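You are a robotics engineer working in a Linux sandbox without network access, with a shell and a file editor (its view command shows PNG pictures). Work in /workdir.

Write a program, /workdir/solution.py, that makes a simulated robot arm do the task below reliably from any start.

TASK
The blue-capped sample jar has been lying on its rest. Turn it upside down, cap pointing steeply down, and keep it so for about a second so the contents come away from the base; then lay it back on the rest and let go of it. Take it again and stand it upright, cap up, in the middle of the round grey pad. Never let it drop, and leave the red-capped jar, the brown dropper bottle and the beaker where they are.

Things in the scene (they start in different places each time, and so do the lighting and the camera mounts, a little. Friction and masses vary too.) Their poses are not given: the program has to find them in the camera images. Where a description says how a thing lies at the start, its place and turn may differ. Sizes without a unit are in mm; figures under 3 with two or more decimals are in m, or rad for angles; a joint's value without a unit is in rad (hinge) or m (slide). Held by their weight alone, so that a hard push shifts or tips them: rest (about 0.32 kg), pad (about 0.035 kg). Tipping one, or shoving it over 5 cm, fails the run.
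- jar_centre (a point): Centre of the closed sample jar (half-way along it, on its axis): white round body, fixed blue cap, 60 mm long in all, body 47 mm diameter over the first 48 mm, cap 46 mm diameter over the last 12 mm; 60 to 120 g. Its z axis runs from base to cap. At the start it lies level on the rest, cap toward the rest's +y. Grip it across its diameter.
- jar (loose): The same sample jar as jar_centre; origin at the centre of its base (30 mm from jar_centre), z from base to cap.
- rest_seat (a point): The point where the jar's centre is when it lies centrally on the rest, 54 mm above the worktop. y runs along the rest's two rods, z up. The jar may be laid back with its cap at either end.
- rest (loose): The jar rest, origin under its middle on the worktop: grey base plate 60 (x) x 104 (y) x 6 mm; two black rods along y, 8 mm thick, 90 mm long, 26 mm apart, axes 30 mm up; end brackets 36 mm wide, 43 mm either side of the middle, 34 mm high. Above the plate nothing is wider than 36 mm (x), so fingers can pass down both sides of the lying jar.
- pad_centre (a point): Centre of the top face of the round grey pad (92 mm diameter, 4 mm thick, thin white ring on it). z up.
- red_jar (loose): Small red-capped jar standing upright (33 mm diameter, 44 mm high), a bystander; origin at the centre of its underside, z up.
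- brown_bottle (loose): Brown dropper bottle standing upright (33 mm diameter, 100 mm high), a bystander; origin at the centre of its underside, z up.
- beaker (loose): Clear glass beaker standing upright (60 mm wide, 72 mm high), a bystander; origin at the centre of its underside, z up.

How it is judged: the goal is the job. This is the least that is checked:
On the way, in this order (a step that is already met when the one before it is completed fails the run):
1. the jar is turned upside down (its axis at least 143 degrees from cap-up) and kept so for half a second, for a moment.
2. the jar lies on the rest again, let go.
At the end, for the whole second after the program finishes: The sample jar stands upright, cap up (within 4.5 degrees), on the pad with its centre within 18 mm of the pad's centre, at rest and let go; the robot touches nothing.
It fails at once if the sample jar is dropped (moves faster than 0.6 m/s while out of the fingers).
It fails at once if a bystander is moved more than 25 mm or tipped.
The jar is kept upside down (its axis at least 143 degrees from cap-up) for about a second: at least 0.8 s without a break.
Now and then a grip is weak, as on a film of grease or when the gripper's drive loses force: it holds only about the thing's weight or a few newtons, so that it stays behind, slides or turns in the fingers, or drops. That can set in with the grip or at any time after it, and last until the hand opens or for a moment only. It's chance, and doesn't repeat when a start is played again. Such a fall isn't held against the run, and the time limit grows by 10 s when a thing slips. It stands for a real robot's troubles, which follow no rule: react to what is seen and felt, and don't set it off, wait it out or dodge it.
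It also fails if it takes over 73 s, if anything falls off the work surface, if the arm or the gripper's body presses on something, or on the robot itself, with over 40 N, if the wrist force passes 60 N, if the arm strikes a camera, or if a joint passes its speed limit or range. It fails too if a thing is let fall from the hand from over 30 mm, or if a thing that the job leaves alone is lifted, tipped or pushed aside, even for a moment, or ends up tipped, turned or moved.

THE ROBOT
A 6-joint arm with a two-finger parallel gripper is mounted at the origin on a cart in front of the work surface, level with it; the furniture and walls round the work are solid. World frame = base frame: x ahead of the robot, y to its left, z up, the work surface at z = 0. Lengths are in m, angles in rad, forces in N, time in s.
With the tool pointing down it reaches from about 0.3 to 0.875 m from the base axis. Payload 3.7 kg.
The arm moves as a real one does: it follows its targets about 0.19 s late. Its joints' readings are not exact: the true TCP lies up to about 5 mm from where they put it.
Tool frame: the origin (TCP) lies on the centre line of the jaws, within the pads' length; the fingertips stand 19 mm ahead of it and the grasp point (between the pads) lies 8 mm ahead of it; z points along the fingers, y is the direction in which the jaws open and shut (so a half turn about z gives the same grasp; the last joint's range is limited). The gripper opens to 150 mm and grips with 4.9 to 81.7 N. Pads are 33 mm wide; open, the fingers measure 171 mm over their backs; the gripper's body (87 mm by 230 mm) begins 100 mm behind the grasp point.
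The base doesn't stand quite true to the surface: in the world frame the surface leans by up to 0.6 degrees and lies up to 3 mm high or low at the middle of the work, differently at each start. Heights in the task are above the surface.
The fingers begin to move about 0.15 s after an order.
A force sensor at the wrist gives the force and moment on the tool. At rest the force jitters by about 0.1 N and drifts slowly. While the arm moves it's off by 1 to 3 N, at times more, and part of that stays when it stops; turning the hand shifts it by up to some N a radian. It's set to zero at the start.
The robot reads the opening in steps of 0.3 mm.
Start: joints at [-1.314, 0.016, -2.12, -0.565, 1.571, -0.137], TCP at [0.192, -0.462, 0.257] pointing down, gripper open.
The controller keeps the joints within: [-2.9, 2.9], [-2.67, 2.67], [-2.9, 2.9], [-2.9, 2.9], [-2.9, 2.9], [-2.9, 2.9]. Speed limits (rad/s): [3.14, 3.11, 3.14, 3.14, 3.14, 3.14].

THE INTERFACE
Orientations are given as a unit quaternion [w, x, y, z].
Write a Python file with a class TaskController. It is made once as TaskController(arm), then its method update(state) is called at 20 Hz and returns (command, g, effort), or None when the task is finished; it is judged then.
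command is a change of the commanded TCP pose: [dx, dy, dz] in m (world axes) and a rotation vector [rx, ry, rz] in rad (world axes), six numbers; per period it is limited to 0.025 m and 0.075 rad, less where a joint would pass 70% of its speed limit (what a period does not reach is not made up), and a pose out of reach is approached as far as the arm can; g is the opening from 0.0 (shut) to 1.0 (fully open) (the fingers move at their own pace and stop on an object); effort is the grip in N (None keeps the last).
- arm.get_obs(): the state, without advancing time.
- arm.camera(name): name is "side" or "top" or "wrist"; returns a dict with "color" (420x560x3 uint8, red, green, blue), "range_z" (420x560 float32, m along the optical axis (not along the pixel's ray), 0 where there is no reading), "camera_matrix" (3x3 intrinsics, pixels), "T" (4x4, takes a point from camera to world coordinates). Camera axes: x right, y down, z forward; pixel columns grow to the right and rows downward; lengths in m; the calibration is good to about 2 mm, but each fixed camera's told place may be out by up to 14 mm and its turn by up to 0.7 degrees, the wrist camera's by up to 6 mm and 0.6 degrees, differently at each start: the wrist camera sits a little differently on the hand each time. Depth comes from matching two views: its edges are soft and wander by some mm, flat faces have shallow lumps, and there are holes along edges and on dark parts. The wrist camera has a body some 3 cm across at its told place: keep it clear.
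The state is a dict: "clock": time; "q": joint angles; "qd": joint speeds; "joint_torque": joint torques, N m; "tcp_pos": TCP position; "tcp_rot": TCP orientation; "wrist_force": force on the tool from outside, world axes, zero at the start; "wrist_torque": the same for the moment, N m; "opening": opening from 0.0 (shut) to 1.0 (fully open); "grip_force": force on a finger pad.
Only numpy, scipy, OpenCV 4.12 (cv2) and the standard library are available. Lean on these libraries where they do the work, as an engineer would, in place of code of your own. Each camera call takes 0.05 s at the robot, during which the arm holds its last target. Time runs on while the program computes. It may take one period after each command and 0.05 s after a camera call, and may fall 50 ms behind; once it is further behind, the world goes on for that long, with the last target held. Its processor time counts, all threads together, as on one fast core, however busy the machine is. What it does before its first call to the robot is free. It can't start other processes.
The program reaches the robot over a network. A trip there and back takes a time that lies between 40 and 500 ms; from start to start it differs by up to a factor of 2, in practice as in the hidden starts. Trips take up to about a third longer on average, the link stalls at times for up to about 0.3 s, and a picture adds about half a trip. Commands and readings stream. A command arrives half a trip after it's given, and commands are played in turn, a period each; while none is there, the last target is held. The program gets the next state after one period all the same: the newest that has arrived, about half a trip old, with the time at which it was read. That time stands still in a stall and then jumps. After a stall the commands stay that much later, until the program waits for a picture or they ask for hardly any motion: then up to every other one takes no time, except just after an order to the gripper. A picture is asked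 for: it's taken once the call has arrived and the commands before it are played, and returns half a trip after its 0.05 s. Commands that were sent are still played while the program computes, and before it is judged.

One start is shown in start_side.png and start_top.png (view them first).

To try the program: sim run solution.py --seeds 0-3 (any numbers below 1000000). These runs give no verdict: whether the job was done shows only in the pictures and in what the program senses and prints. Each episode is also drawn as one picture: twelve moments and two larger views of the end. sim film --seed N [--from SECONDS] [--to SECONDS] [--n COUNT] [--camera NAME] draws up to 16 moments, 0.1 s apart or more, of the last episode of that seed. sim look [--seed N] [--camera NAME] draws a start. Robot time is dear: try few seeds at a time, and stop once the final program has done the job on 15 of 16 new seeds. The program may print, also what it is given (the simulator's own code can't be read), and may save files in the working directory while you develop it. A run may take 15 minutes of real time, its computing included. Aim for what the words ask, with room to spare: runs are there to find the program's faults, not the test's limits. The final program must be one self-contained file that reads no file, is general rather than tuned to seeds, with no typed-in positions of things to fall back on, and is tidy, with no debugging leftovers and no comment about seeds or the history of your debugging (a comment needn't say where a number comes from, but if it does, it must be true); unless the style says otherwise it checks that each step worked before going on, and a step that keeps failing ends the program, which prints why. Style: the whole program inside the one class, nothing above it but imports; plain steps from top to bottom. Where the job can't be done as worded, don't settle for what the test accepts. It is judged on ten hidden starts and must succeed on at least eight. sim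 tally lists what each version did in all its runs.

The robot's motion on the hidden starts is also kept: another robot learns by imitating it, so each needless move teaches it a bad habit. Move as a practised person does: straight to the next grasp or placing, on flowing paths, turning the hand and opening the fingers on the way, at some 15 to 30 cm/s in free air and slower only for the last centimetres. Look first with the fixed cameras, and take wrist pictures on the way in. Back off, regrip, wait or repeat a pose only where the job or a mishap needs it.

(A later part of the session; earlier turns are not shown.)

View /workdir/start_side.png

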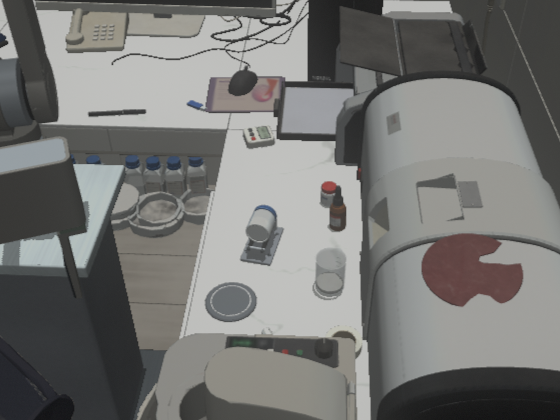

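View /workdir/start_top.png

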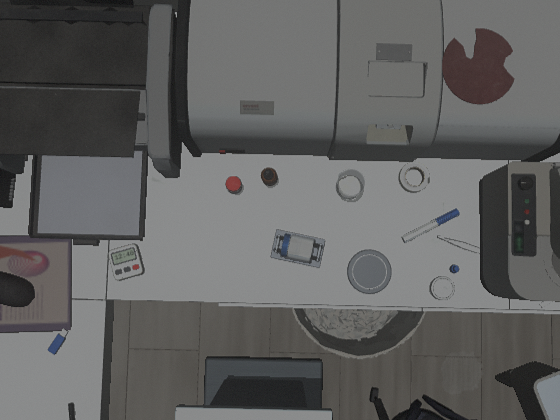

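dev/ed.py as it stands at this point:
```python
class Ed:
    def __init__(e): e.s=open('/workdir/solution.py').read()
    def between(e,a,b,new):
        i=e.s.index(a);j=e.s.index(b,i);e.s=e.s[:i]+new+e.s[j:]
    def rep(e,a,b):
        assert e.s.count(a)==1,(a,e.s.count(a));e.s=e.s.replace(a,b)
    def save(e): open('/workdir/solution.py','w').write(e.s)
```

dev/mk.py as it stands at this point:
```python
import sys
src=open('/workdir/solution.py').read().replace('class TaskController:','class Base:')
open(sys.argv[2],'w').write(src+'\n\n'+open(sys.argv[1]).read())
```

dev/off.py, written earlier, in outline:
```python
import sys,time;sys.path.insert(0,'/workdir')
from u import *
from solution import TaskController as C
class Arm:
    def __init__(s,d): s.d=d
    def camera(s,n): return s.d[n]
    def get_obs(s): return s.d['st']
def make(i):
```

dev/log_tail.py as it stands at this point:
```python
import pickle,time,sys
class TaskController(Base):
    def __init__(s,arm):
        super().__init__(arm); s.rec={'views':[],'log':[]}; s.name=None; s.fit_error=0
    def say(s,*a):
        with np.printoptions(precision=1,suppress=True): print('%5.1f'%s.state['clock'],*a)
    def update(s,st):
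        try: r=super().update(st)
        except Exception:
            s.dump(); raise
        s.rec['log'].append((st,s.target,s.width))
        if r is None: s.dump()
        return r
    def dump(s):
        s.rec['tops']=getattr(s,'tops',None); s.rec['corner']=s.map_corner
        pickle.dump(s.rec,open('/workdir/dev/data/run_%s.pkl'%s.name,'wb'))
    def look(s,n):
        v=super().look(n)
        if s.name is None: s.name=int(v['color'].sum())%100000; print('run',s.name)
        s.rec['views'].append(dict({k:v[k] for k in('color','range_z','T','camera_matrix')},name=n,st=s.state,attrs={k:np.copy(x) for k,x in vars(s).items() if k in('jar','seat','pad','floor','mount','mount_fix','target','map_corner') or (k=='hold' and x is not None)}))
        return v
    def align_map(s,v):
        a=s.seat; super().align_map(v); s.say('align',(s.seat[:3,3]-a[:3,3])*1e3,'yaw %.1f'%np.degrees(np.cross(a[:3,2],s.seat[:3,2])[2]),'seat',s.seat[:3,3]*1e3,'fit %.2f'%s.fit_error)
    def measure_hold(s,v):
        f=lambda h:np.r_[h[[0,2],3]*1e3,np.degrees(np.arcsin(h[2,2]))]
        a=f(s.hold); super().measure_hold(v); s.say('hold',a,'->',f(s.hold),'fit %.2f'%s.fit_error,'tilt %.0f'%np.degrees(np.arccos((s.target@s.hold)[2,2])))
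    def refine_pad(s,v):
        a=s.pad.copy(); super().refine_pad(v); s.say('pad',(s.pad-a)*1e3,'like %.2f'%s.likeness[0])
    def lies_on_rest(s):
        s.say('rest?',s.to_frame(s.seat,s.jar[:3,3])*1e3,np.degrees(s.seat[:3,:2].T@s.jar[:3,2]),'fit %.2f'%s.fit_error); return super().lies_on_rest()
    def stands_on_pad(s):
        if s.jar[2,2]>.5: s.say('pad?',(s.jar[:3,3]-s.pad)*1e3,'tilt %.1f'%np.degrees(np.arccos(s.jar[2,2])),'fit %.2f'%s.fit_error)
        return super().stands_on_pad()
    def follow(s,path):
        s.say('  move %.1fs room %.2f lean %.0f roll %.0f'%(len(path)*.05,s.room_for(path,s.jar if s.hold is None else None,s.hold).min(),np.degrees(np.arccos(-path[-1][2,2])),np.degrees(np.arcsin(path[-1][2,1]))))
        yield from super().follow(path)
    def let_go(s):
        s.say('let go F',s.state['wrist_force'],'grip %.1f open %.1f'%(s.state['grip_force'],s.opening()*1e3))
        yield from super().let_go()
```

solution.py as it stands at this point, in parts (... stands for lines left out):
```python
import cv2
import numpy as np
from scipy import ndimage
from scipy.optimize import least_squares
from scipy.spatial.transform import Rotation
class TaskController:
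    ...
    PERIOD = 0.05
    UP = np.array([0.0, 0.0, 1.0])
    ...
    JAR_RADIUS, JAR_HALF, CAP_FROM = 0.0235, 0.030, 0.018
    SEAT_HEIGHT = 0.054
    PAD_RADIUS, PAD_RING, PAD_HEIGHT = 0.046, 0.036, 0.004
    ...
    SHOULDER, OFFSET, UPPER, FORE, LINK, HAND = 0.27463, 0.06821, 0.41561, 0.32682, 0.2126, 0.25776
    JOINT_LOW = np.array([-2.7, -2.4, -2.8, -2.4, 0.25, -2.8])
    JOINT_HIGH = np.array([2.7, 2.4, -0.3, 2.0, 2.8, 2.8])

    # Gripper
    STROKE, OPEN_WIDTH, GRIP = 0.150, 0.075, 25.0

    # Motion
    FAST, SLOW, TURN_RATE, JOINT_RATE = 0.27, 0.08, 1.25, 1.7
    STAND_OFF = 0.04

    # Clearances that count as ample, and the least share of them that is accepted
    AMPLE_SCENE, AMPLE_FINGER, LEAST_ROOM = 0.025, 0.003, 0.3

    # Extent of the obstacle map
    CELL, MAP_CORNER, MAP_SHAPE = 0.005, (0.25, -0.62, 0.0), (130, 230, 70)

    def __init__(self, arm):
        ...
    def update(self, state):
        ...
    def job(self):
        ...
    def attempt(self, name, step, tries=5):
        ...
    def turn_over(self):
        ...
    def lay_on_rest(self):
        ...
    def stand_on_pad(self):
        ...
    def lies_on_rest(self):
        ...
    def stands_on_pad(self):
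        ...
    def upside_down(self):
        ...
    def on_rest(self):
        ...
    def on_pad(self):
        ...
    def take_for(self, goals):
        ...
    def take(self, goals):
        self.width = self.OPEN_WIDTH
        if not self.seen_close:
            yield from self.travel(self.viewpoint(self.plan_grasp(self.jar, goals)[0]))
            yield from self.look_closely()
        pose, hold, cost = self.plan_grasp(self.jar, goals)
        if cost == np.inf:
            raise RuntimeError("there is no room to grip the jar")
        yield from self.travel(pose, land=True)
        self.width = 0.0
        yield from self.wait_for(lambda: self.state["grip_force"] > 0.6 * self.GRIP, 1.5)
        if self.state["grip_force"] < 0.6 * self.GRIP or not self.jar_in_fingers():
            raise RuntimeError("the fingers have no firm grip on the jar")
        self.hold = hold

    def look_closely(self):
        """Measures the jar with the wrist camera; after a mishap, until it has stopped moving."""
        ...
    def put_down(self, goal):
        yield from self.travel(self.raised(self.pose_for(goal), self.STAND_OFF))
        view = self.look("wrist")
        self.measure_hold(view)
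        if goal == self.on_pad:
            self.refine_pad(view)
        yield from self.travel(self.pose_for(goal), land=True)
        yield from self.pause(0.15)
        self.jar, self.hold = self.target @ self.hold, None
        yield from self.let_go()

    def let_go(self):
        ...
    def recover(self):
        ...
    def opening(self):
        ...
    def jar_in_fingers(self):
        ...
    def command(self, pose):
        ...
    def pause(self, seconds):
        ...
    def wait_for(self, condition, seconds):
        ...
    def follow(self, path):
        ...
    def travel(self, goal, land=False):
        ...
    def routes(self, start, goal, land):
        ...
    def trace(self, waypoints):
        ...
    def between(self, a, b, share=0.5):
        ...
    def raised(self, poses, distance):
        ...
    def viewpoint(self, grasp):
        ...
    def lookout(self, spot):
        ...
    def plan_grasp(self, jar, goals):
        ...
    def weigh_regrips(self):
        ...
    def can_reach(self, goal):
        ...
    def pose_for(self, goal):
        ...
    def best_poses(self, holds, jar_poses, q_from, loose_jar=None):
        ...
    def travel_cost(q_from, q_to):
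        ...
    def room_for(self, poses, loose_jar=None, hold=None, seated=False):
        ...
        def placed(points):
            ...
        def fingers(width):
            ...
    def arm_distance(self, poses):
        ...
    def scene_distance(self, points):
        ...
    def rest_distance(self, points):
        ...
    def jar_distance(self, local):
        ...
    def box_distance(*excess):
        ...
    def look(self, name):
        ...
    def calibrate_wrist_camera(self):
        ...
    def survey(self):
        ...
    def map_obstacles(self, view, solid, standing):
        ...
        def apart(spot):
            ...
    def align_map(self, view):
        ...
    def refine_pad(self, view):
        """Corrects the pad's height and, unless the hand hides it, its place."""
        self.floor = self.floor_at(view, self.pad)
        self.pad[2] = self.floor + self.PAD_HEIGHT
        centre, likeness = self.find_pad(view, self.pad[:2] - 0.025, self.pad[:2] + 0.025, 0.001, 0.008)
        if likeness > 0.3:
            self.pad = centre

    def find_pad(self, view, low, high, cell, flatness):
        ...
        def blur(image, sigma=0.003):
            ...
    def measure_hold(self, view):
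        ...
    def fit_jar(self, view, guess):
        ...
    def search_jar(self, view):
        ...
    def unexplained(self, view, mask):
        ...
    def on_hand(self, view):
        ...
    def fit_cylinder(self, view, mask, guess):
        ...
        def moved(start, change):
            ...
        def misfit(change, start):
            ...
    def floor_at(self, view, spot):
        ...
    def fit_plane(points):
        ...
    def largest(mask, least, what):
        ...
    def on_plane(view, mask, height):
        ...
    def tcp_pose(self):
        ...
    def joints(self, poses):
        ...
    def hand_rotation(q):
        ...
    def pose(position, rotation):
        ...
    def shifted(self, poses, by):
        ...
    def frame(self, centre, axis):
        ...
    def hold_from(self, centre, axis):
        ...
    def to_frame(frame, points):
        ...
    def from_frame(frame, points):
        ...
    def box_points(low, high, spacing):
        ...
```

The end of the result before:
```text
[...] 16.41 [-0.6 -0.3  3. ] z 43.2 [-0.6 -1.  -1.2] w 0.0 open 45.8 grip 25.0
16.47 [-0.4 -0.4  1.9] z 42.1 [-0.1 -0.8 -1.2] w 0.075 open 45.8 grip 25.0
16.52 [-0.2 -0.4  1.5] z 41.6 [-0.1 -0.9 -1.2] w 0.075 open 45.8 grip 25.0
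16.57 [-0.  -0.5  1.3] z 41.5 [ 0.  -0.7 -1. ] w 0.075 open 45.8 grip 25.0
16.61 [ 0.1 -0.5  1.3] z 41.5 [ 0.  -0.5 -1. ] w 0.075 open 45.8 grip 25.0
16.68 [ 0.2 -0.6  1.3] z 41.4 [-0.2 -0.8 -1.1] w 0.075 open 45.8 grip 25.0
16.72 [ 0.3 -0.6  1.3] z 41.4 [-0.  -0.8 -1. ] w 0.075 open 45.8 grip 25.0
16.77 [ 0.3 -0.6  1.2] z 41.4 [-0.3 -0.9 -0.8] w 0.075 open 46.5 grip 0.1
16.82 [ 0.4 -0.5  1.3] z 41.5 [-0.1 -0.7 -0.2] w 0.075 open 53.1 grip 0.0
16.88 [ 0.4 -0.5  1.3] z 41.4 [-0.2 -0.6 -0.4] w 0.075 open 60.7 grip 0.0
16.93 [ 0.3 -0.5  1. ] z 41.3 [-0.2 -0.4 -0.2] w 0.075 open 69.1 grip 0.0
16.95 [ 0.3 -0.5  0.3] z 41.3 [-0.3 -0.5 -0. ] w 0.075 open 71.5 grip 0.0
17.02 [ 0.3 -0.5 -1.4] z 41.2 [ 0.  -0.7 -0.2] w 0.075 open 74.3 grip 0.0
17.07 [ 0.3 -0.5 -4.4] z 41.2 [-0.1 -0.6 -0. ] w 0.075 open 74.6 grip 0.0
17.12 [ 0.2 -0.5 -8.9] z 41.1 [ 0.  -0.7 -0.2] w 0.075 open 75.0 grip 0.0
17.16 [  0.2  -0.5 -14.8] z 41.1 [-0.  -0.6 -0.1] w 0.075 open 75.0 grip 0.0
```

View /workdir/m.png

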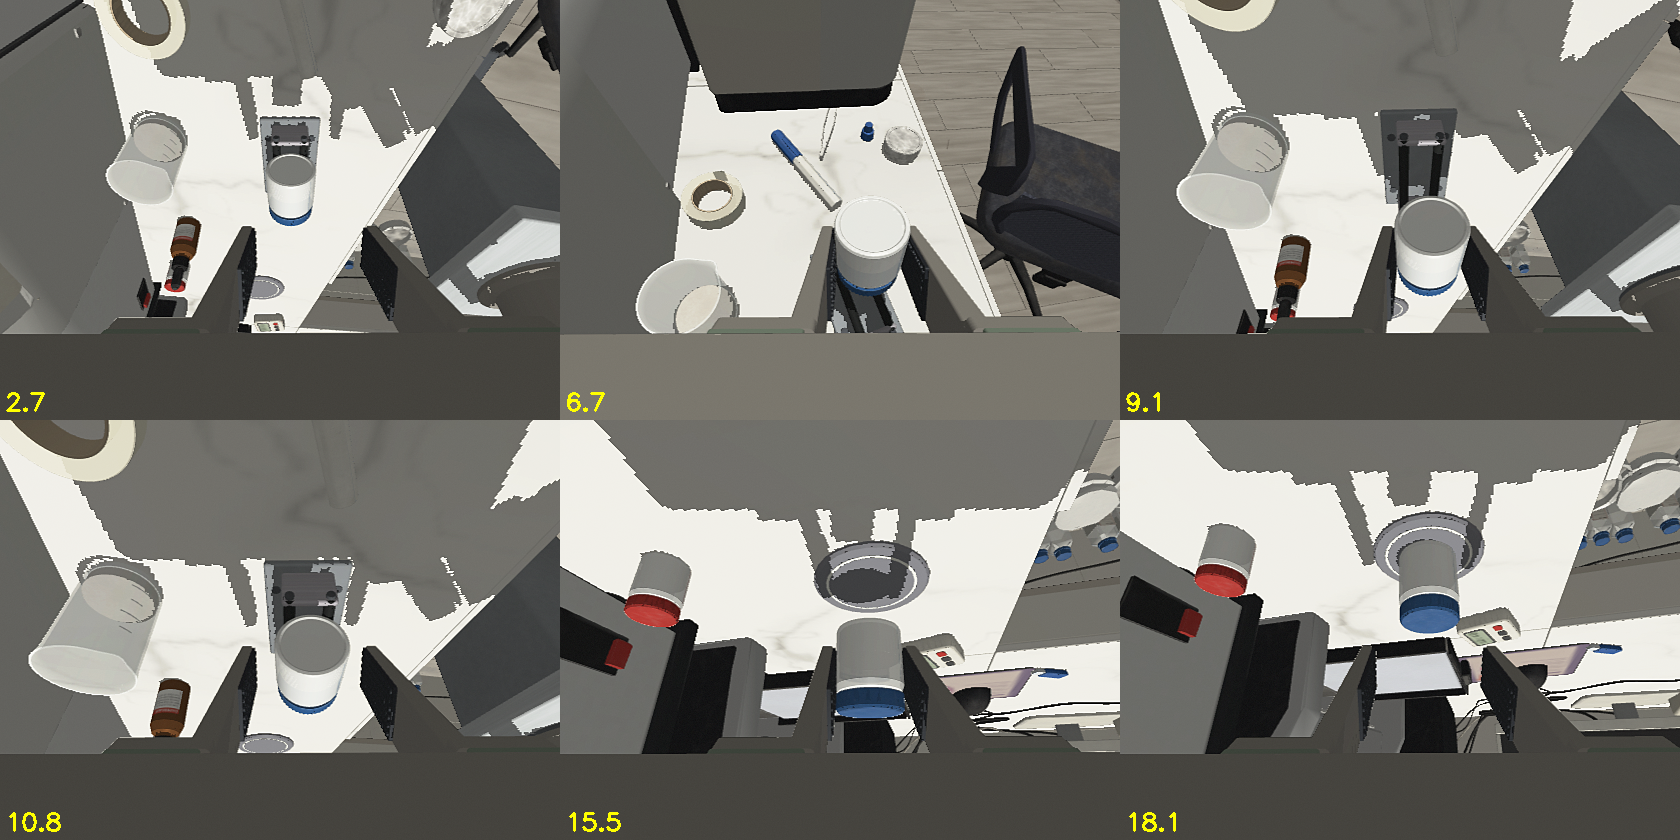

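```bash
cd /workdir; cat > dev/p4.py <<'E'
from ed import *
e=Ed()
e.rep('''        self.hold = hold

    def look_closely''','''        self.hold = hold
        self.target = self.tcp_pose()    # the arm is at rest, so this takes out its steady tracking error

    def look_closely''')
e.rep("likeness > 0.3","likeness > 0.2")
e.rep("yield from self.travel(self.pose_for(goal), land=True)","yield from self.travel(self.shifted(self.pose_for(goal), -self.PRESS * self.UP), land=True)")
e.rep("    STAND_OFF = 0.04\n","    STAND_OFF, PRESS = 0.04, 0.0005\n")
e.save()
E
python3 dev/p4.py; python3 - <<'E'
s=open('/workdir/dev/log_tail.py').read()
s=s.replace("        s.rec['log'].append","""        weak=s.hold is not None and st['grip_force']<15
        if weak!=getattr(s,'weak',False): s.say('WEAK' if weak else 'weak over','grip %.1f'%st['grip_force']); s.weak=weak
        s.rec['log'].append""")
s=s.replace("        yield from super().let_go()","        n=len(s.rec['log']); yield from super().let_go(); s.say('  Fz max %.1f end %.1f'%(max([l[0]['wrist_force'][2] for l in s.rec['log'][n-4:]]),s.state['wrist_force'][2]))")
s=s.replace("        s.say('let go F',s.state['wrist_force'],'grip %.1f open %.1f'%(s.state['grip_force'],s.opening()*1e3))\n","")
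s=s.replace("s.say('rest?'","if s.jar is not getattr(s,'lj',None) and s.jar is not s.seat: s.lj=s.jar; s.say('rest?'").replace("; return super().lies_on_rest()","\n        return super().lies_on_rest()")
open('/workdir/dev/log_tail.py','w').write(s)
E
python3 dev/mk.py dev/log_tail.py dev/t.py; sim run dev/t.py --seeds 1,4,14,15
```

```text
seed 1: ran (19.38 s, 0.57 s of it while the program computed)
  peaks (forces smoothed over 0.04 s; joint_speed as a share of its limit): {'wrist_N': 4.7, 'joint_speed': 0.52}
  printed:
    run 83806
      0.4   move 2.1s room 2.08 lean 27 roll -25
      3.1 align [ 11.  -14.5   1. ] yaw 1.2 seat [ 571.3 -160.5   55. ] fit 0.22
      3.1   move 1.1s room 0.97 lean 27 roll -25
      4.8   move 2.0s room 1.01 lean 70 roll 3
      7.1 hold [ 0. 13. 10.] -> [-0.1 15.3 10.9] fit 0.20 tilt 171
      7.7   move 1.8s room 1.08 lean 27 roll -25
      9.6 hold [-0.1 15.3 10.9] -> [-0.2 15.3 10.7] fit 0.19 tilt 90
      9.6   move 0.8s room 0.98 lean 27 roll -25
     11.0   Fz max -0.2 end -0.3
     11.2 rest? [1.3 0.2 0.3] [0.8 0.7] fit 0.16
     11.2   move 1.4s room 0.94 lean 41 roll -5
     13.2   move 2.1s room 0.73 lean 50 roll -0
     15.4 hold [  3.1   9.6 -40. ] -> [  1.5  10.8 -39.5] fit 0.18 tilt 0
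     15.4 pad [0. 1. 0.] like 0.34
     15.4   move 0.9s room 0.86 lean 50 roll -0
     16.9   Fz max 2.6 end -2.5
     16.9   move 0.9s room 0.87 lean 50 roll -0
     18.0 pad? [ 0.9  0.9 30.1] tilt 1.3 fit 0.14
    Done: the jar stands on the pad.
seed 4: ran (22.82 s, 1.07 s of it while the program computed)
  peaks (forces smoothed over 0.04 s; joint_speed as a share of its limit): {'wrist_N': 4.2, 'joint_speed': 0.37}
  printed:
    run 82588
      0.3   move 2.5s room 1.98 lean 40 roll -0
      3.8 align [ 9.9 -2.3  4.1] yaw 1.4 seat [432.6  44.5  58.1] fit 0.14
      3.8   move 1.0s room 2.08 lean 40 roll 5
      5.5   move 1.9s room 2.08 lean 40 roll -2
      5.8 WEAK grip 3.4
      6.1 weak over grip 25.1
      7.8 hold [ 0.  7. 40.] -> [ 1.   8.4 41.3] fit 0.18 tilt 171
      8.4   move 1.6s room 2.08 lean 41 roll -0
     10.1 hold [ 1.   8.4 41.3] -> [ 1.2  8.5 41.3] fit 0.16 tilt 90
     10.1   move 0.9s room 2.08 lean 42 roll 5
     11.5   Fz max 1.4 end -0.2
     11.7 rest? [ 0.7 -0.3  0.3] [ 0.9 -0.4] fit 0.17
     11.7   move 3.6s room 1.42 lean 56 roll 0
     15.9   move 2.8s room 0.96 lean 35 roll 0
     18.9 hold [ -2.3  10.3 -55. ] -> [ -1.9  12.  -54.3] fit 0.21 tilt 1
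     18.9 pad [ 4.   0.  -2.4] like 0.27
     18.9   move 0.9s room 0.76 lean 36 roll 0
     20.3   Fz max 3.3 end 0.1
     20.3   move 0.9s room 0.76 lean 36 roll 0
     21.4 pad? [ 0.4  0.3 30.1] tilt 1.3 fit 0.33
    Done: the jar stands on the pad.
seed 14: ran (20.57 s, 0.78 s of it while the program computed)
  peaks (forces smoothed over 0.04 s; joint_speed as a share of its limit): {'wrist_N': 7.35, 'joint_speed': 0.45}
  printed:
    run 5136
      0.3   move 2.3s room 2.08 lean 27 roll -25
      3.3 align [ 5.5 -8.9 -1.3] yaw 0.5 seat [581.2 -93.1  52.7] fit 0.18
      3.3   move 1.1s room 1.14 lean 27 roll -25
      4.9   move 1.9s room 1.02 lean 70 roll 1
      7.1 hold [ 0. 13. 10.] -> [-0.4 13.  11.6] fit 0.18 tilt 172
      7.6   move 1.7s room 0.98 lean 27 roll -25
      9.6 hold [-0.4 13.  11.6] -> [-0.3 12.9 11.3] fit 0.22 tilt 90
      9.6   move 0.8s room 0.91 lean 27 roll -25
     10.9   Fz max 6.4 end 0.1
     11.1 rest? [-0.7 -0.1  0.5] [1.9 0. ] fit 0.16
     11.1   move 1.3s room 1.05 lean 38 roll -10
     13.0   move 3.5s room 1.00 lean 55 roll 0
     16.8 hold [  3.3   9.3 -35. ] -> [  3.   11.3 -35.2] fit 0.20 tilt 0
     16.8 pad [ 0.  -2.  -1.3] like 0.41
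     16.8   move 0.8s room 1.16 lean 55 roll 0
     18.1   Fz max 7.3 end -0.3
     18.1   move 0.9s room 1.20 lean 55 roll 0
     19.2 pad? [ 0.4  0.7 30.3] tilt 1.2 fit 0.18
    Done: the jar stands on the pad.
seed 15: ran (20.89 s, 1.08 s of it while the program computed)
  peaks (forces smoothed over 0.04 s; joint_speed as a share of its limit): {'wrist_N': 2.3, 'joint_speed': 0.41}
  printed:
    run 49476
      0.3   move 2.5s room 1.81 lean 36 roll -10
      3.8 align [ 0.9 -3.  -0.4] yaw -4.1 seat [555.8  -1.3  53.6] fit 0.16
      3.8   move 1.1s room 0.40 lean 40 roll -5
      5.5   move 1.9s room 0.39 lean 42 roll -5
      7.7 hold [ 0.  7. 40.] -> [ 1.9  8.  39.1] fit 0.17 tilt 169
      8.3   move 1.6s room 0.69 lean 39 roll -5
     10.3 hold [ 1.9  8.  39.1] -> [ 2.   8.1 39.4] fit 0.17 tilt 90
     10.3   move 0.8s room 0.42 lean 40 roll -5
     11.8   Fz max 1.7 end 1.1
     12.0 rest? [ 1.  -0.8 -0.3] [-0.8  2.1] fit 0.14
     12.0   move 2.0s room 0.37 lean 32 roll -15
     14.6   move 2.1s room 0.52 lean 60 roll -0
     16.8 hold [  3.5  15.  -30. ] -> [  3.3  16.9 -29.1] fit 0.18 tilt 1
     16.8 pad [ 3.  -2.  -1.6] like 0.45
     16.8   move 0.9s room 0.97 lean 61 roll -0
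     18.4   Fz max 1.5 end 1.3
     18.4   move 0.9s room 0.97 lean 61 roll -0
     19.5 pad? [ 1.4  0.2 30.1] tilt 0.9 fit 0.20
    Done: the jar stands on the pad.
seed 1 drawn, picture: /workdir/pics/film_25_1.png
seed 4 drawn, picture: /workdir/pics/film_25_4.png
seed 14 drawn, picture: /workdir/pics/film_25_14.png
seed 15 drawn, picture: /workdir/pics/film_25_15.png
4 run
```

View /workdir/pics/film_25_15.png

```bash
cd /workdir; cat > dev/clear.py <<'E'
from off import *
from scipy.spatial import cKDTree
from scipy import ndimage as ni
ims=[]
for name in sys.argv[1:]:
    r=pickle.load(open(f'/workdir/dev/data/run_{name}.pkl','rb'));c=C(None)
    pts=[]
    for v in r['views'][2:]:
        P=cloud(v);z=v['range_z'];a=v['attrs']
        ok=(z>0)&(z<.5)&(ni.maximum_filter(z,3)-ni.minimum_filter(z,3)<.008)
        L=c.to_frame(v['T']@np.linalg.inv(a['mount']),P)
        ok&=~((L[...,2]<.03)&(abs(L[...,0])<.04)&(abs(L[...,1])<.06))&~((L[...,2]<-.07)&(abs(L[...,0])<.05)&(abs(L[...,1])<.12))&(np.linalg.norm(L,axis=-1)>.06)&(P[...,2]>.02)&(P[...,0]>.33)
        for k in ('seat','pad'):
            q=r['views'][-1]['attrs'][k];q=q[:3,3] if k=='seat' else q
            ok&=np.linalg.norm(P[...,:2]-q[:2],axis=-1)>(.055 if k=='seat' else .04)
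        pts.append(P[ok][::3])
    pts=np.vstack(pts);t=cKDTree(pts)
    one=c.finger_points+(0,.0375,0);H=np.vstack([c.box_points((-0.027, -0.113, -0.212), (0.027, 0.113, -0.112), 0.008),c.body_points[-40:],one,one*(1,-1,1)])
    best=[]
    for st,T,w in r['log'][::3]:
        d,i=t.query(c.from_frame(pose(st),H),distance_upper_bound=.04);k=d.argmin()
        if d[k]<1: best.append((d[k],st['clock'],pts[i[k]],H[k]))
    if best: b=min(best,key=lambda x:x[0]);print(name,'clear %.1f mm at %.1f s'%(b[0]*1e3,b[1]),b[2],b[3])
    im=cv2.resize(cv2.applyColorMap(np.clip(r['tops']/.12*255,0,255).astype('uint8'),cv2.COLORMAP_TURBO),None,fx=8,fy=8,interpolation=0)
    p=pts[(pts[:,2]>.035)&(pts[:,2]<.18)];ij=((p[:,:2]-r['corner'][:2])/.005*8+4).astype(int);ij=ij[np.all((ij>=0)&(ij<im.shape[:2]),1)];im[ij[:,0],ij[:,1]]=255
    ims.append(im[::-1,::-1][300:750,450:1400])
cv2.imwrite('/workdir/m.png',grid(ims[:8],2))
E
python3 dev/clear.py 83806 82588 5136 49476 73587
```

View /workdir/m.png

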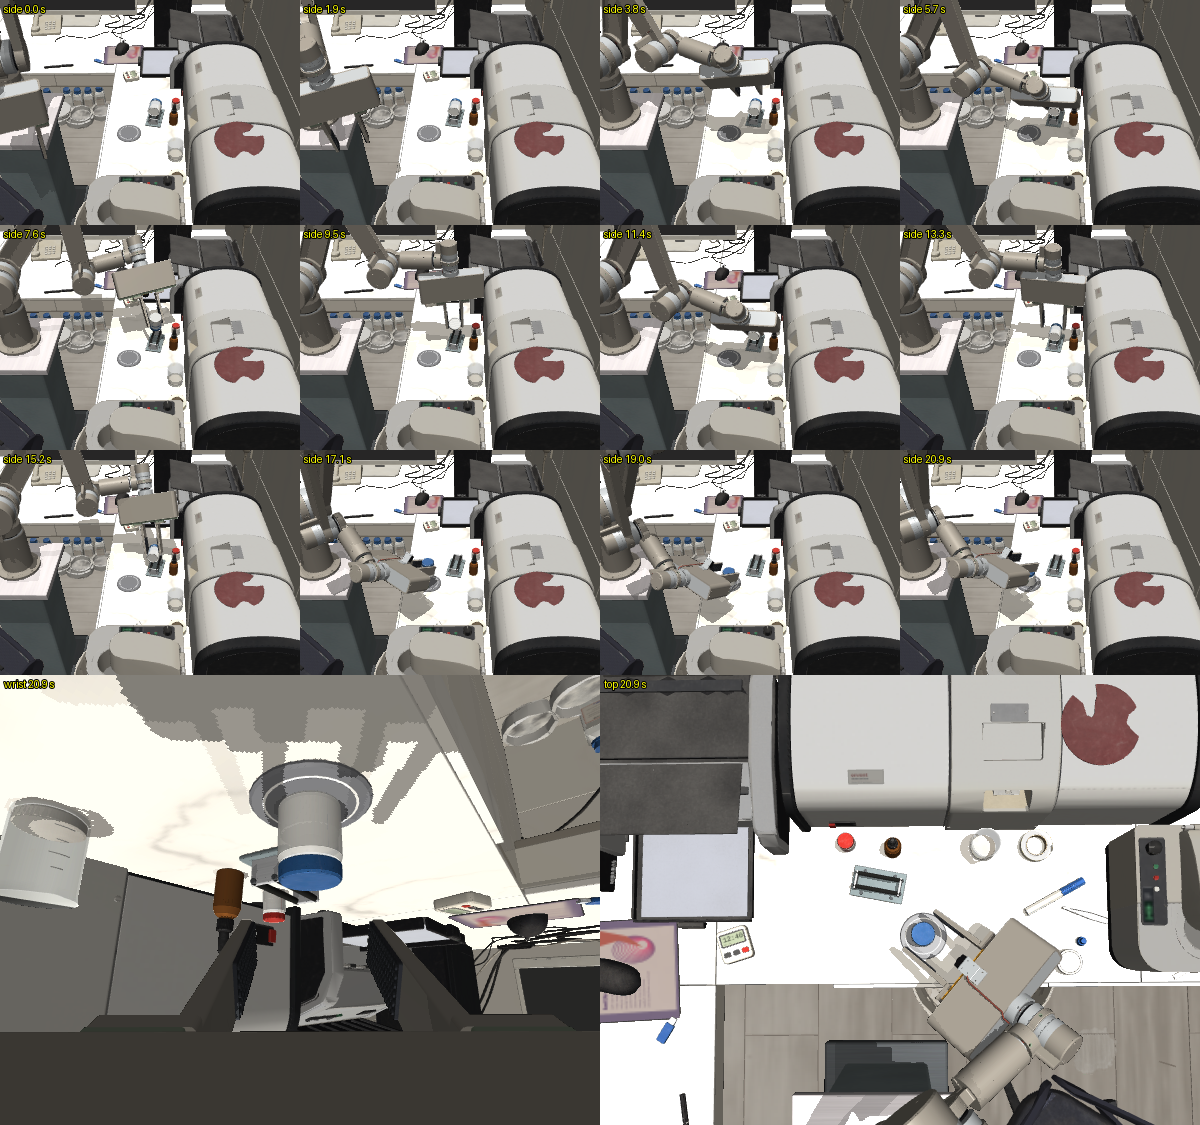

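```text
83806 clear 24.6 mm at 17.1 s [ 0.5143 -0.0566  0.0693] [ 0.0823 -0.032  -0.17  ]
82588 clear 21.3 mm at 21.0 s [ 0.5833 -0.2046  0.0685] [0.0165 0.0375 0.019 ]
5136 clear 20.7 mm at 8.6 s [ 0.6738 -0.019   0.1956] [ 0.027 -0.113 -0.112]
49476 clear 12.2 mm at 13.3 s [0.6768 0.0065 0.2017] [-0.027 -0.113 -0.112]
73587 clear 18.6 mm at 8.2 s [ 0.6638 -0.1782  0.1906] [ 0.0116 -0.113  -0.1197]
```

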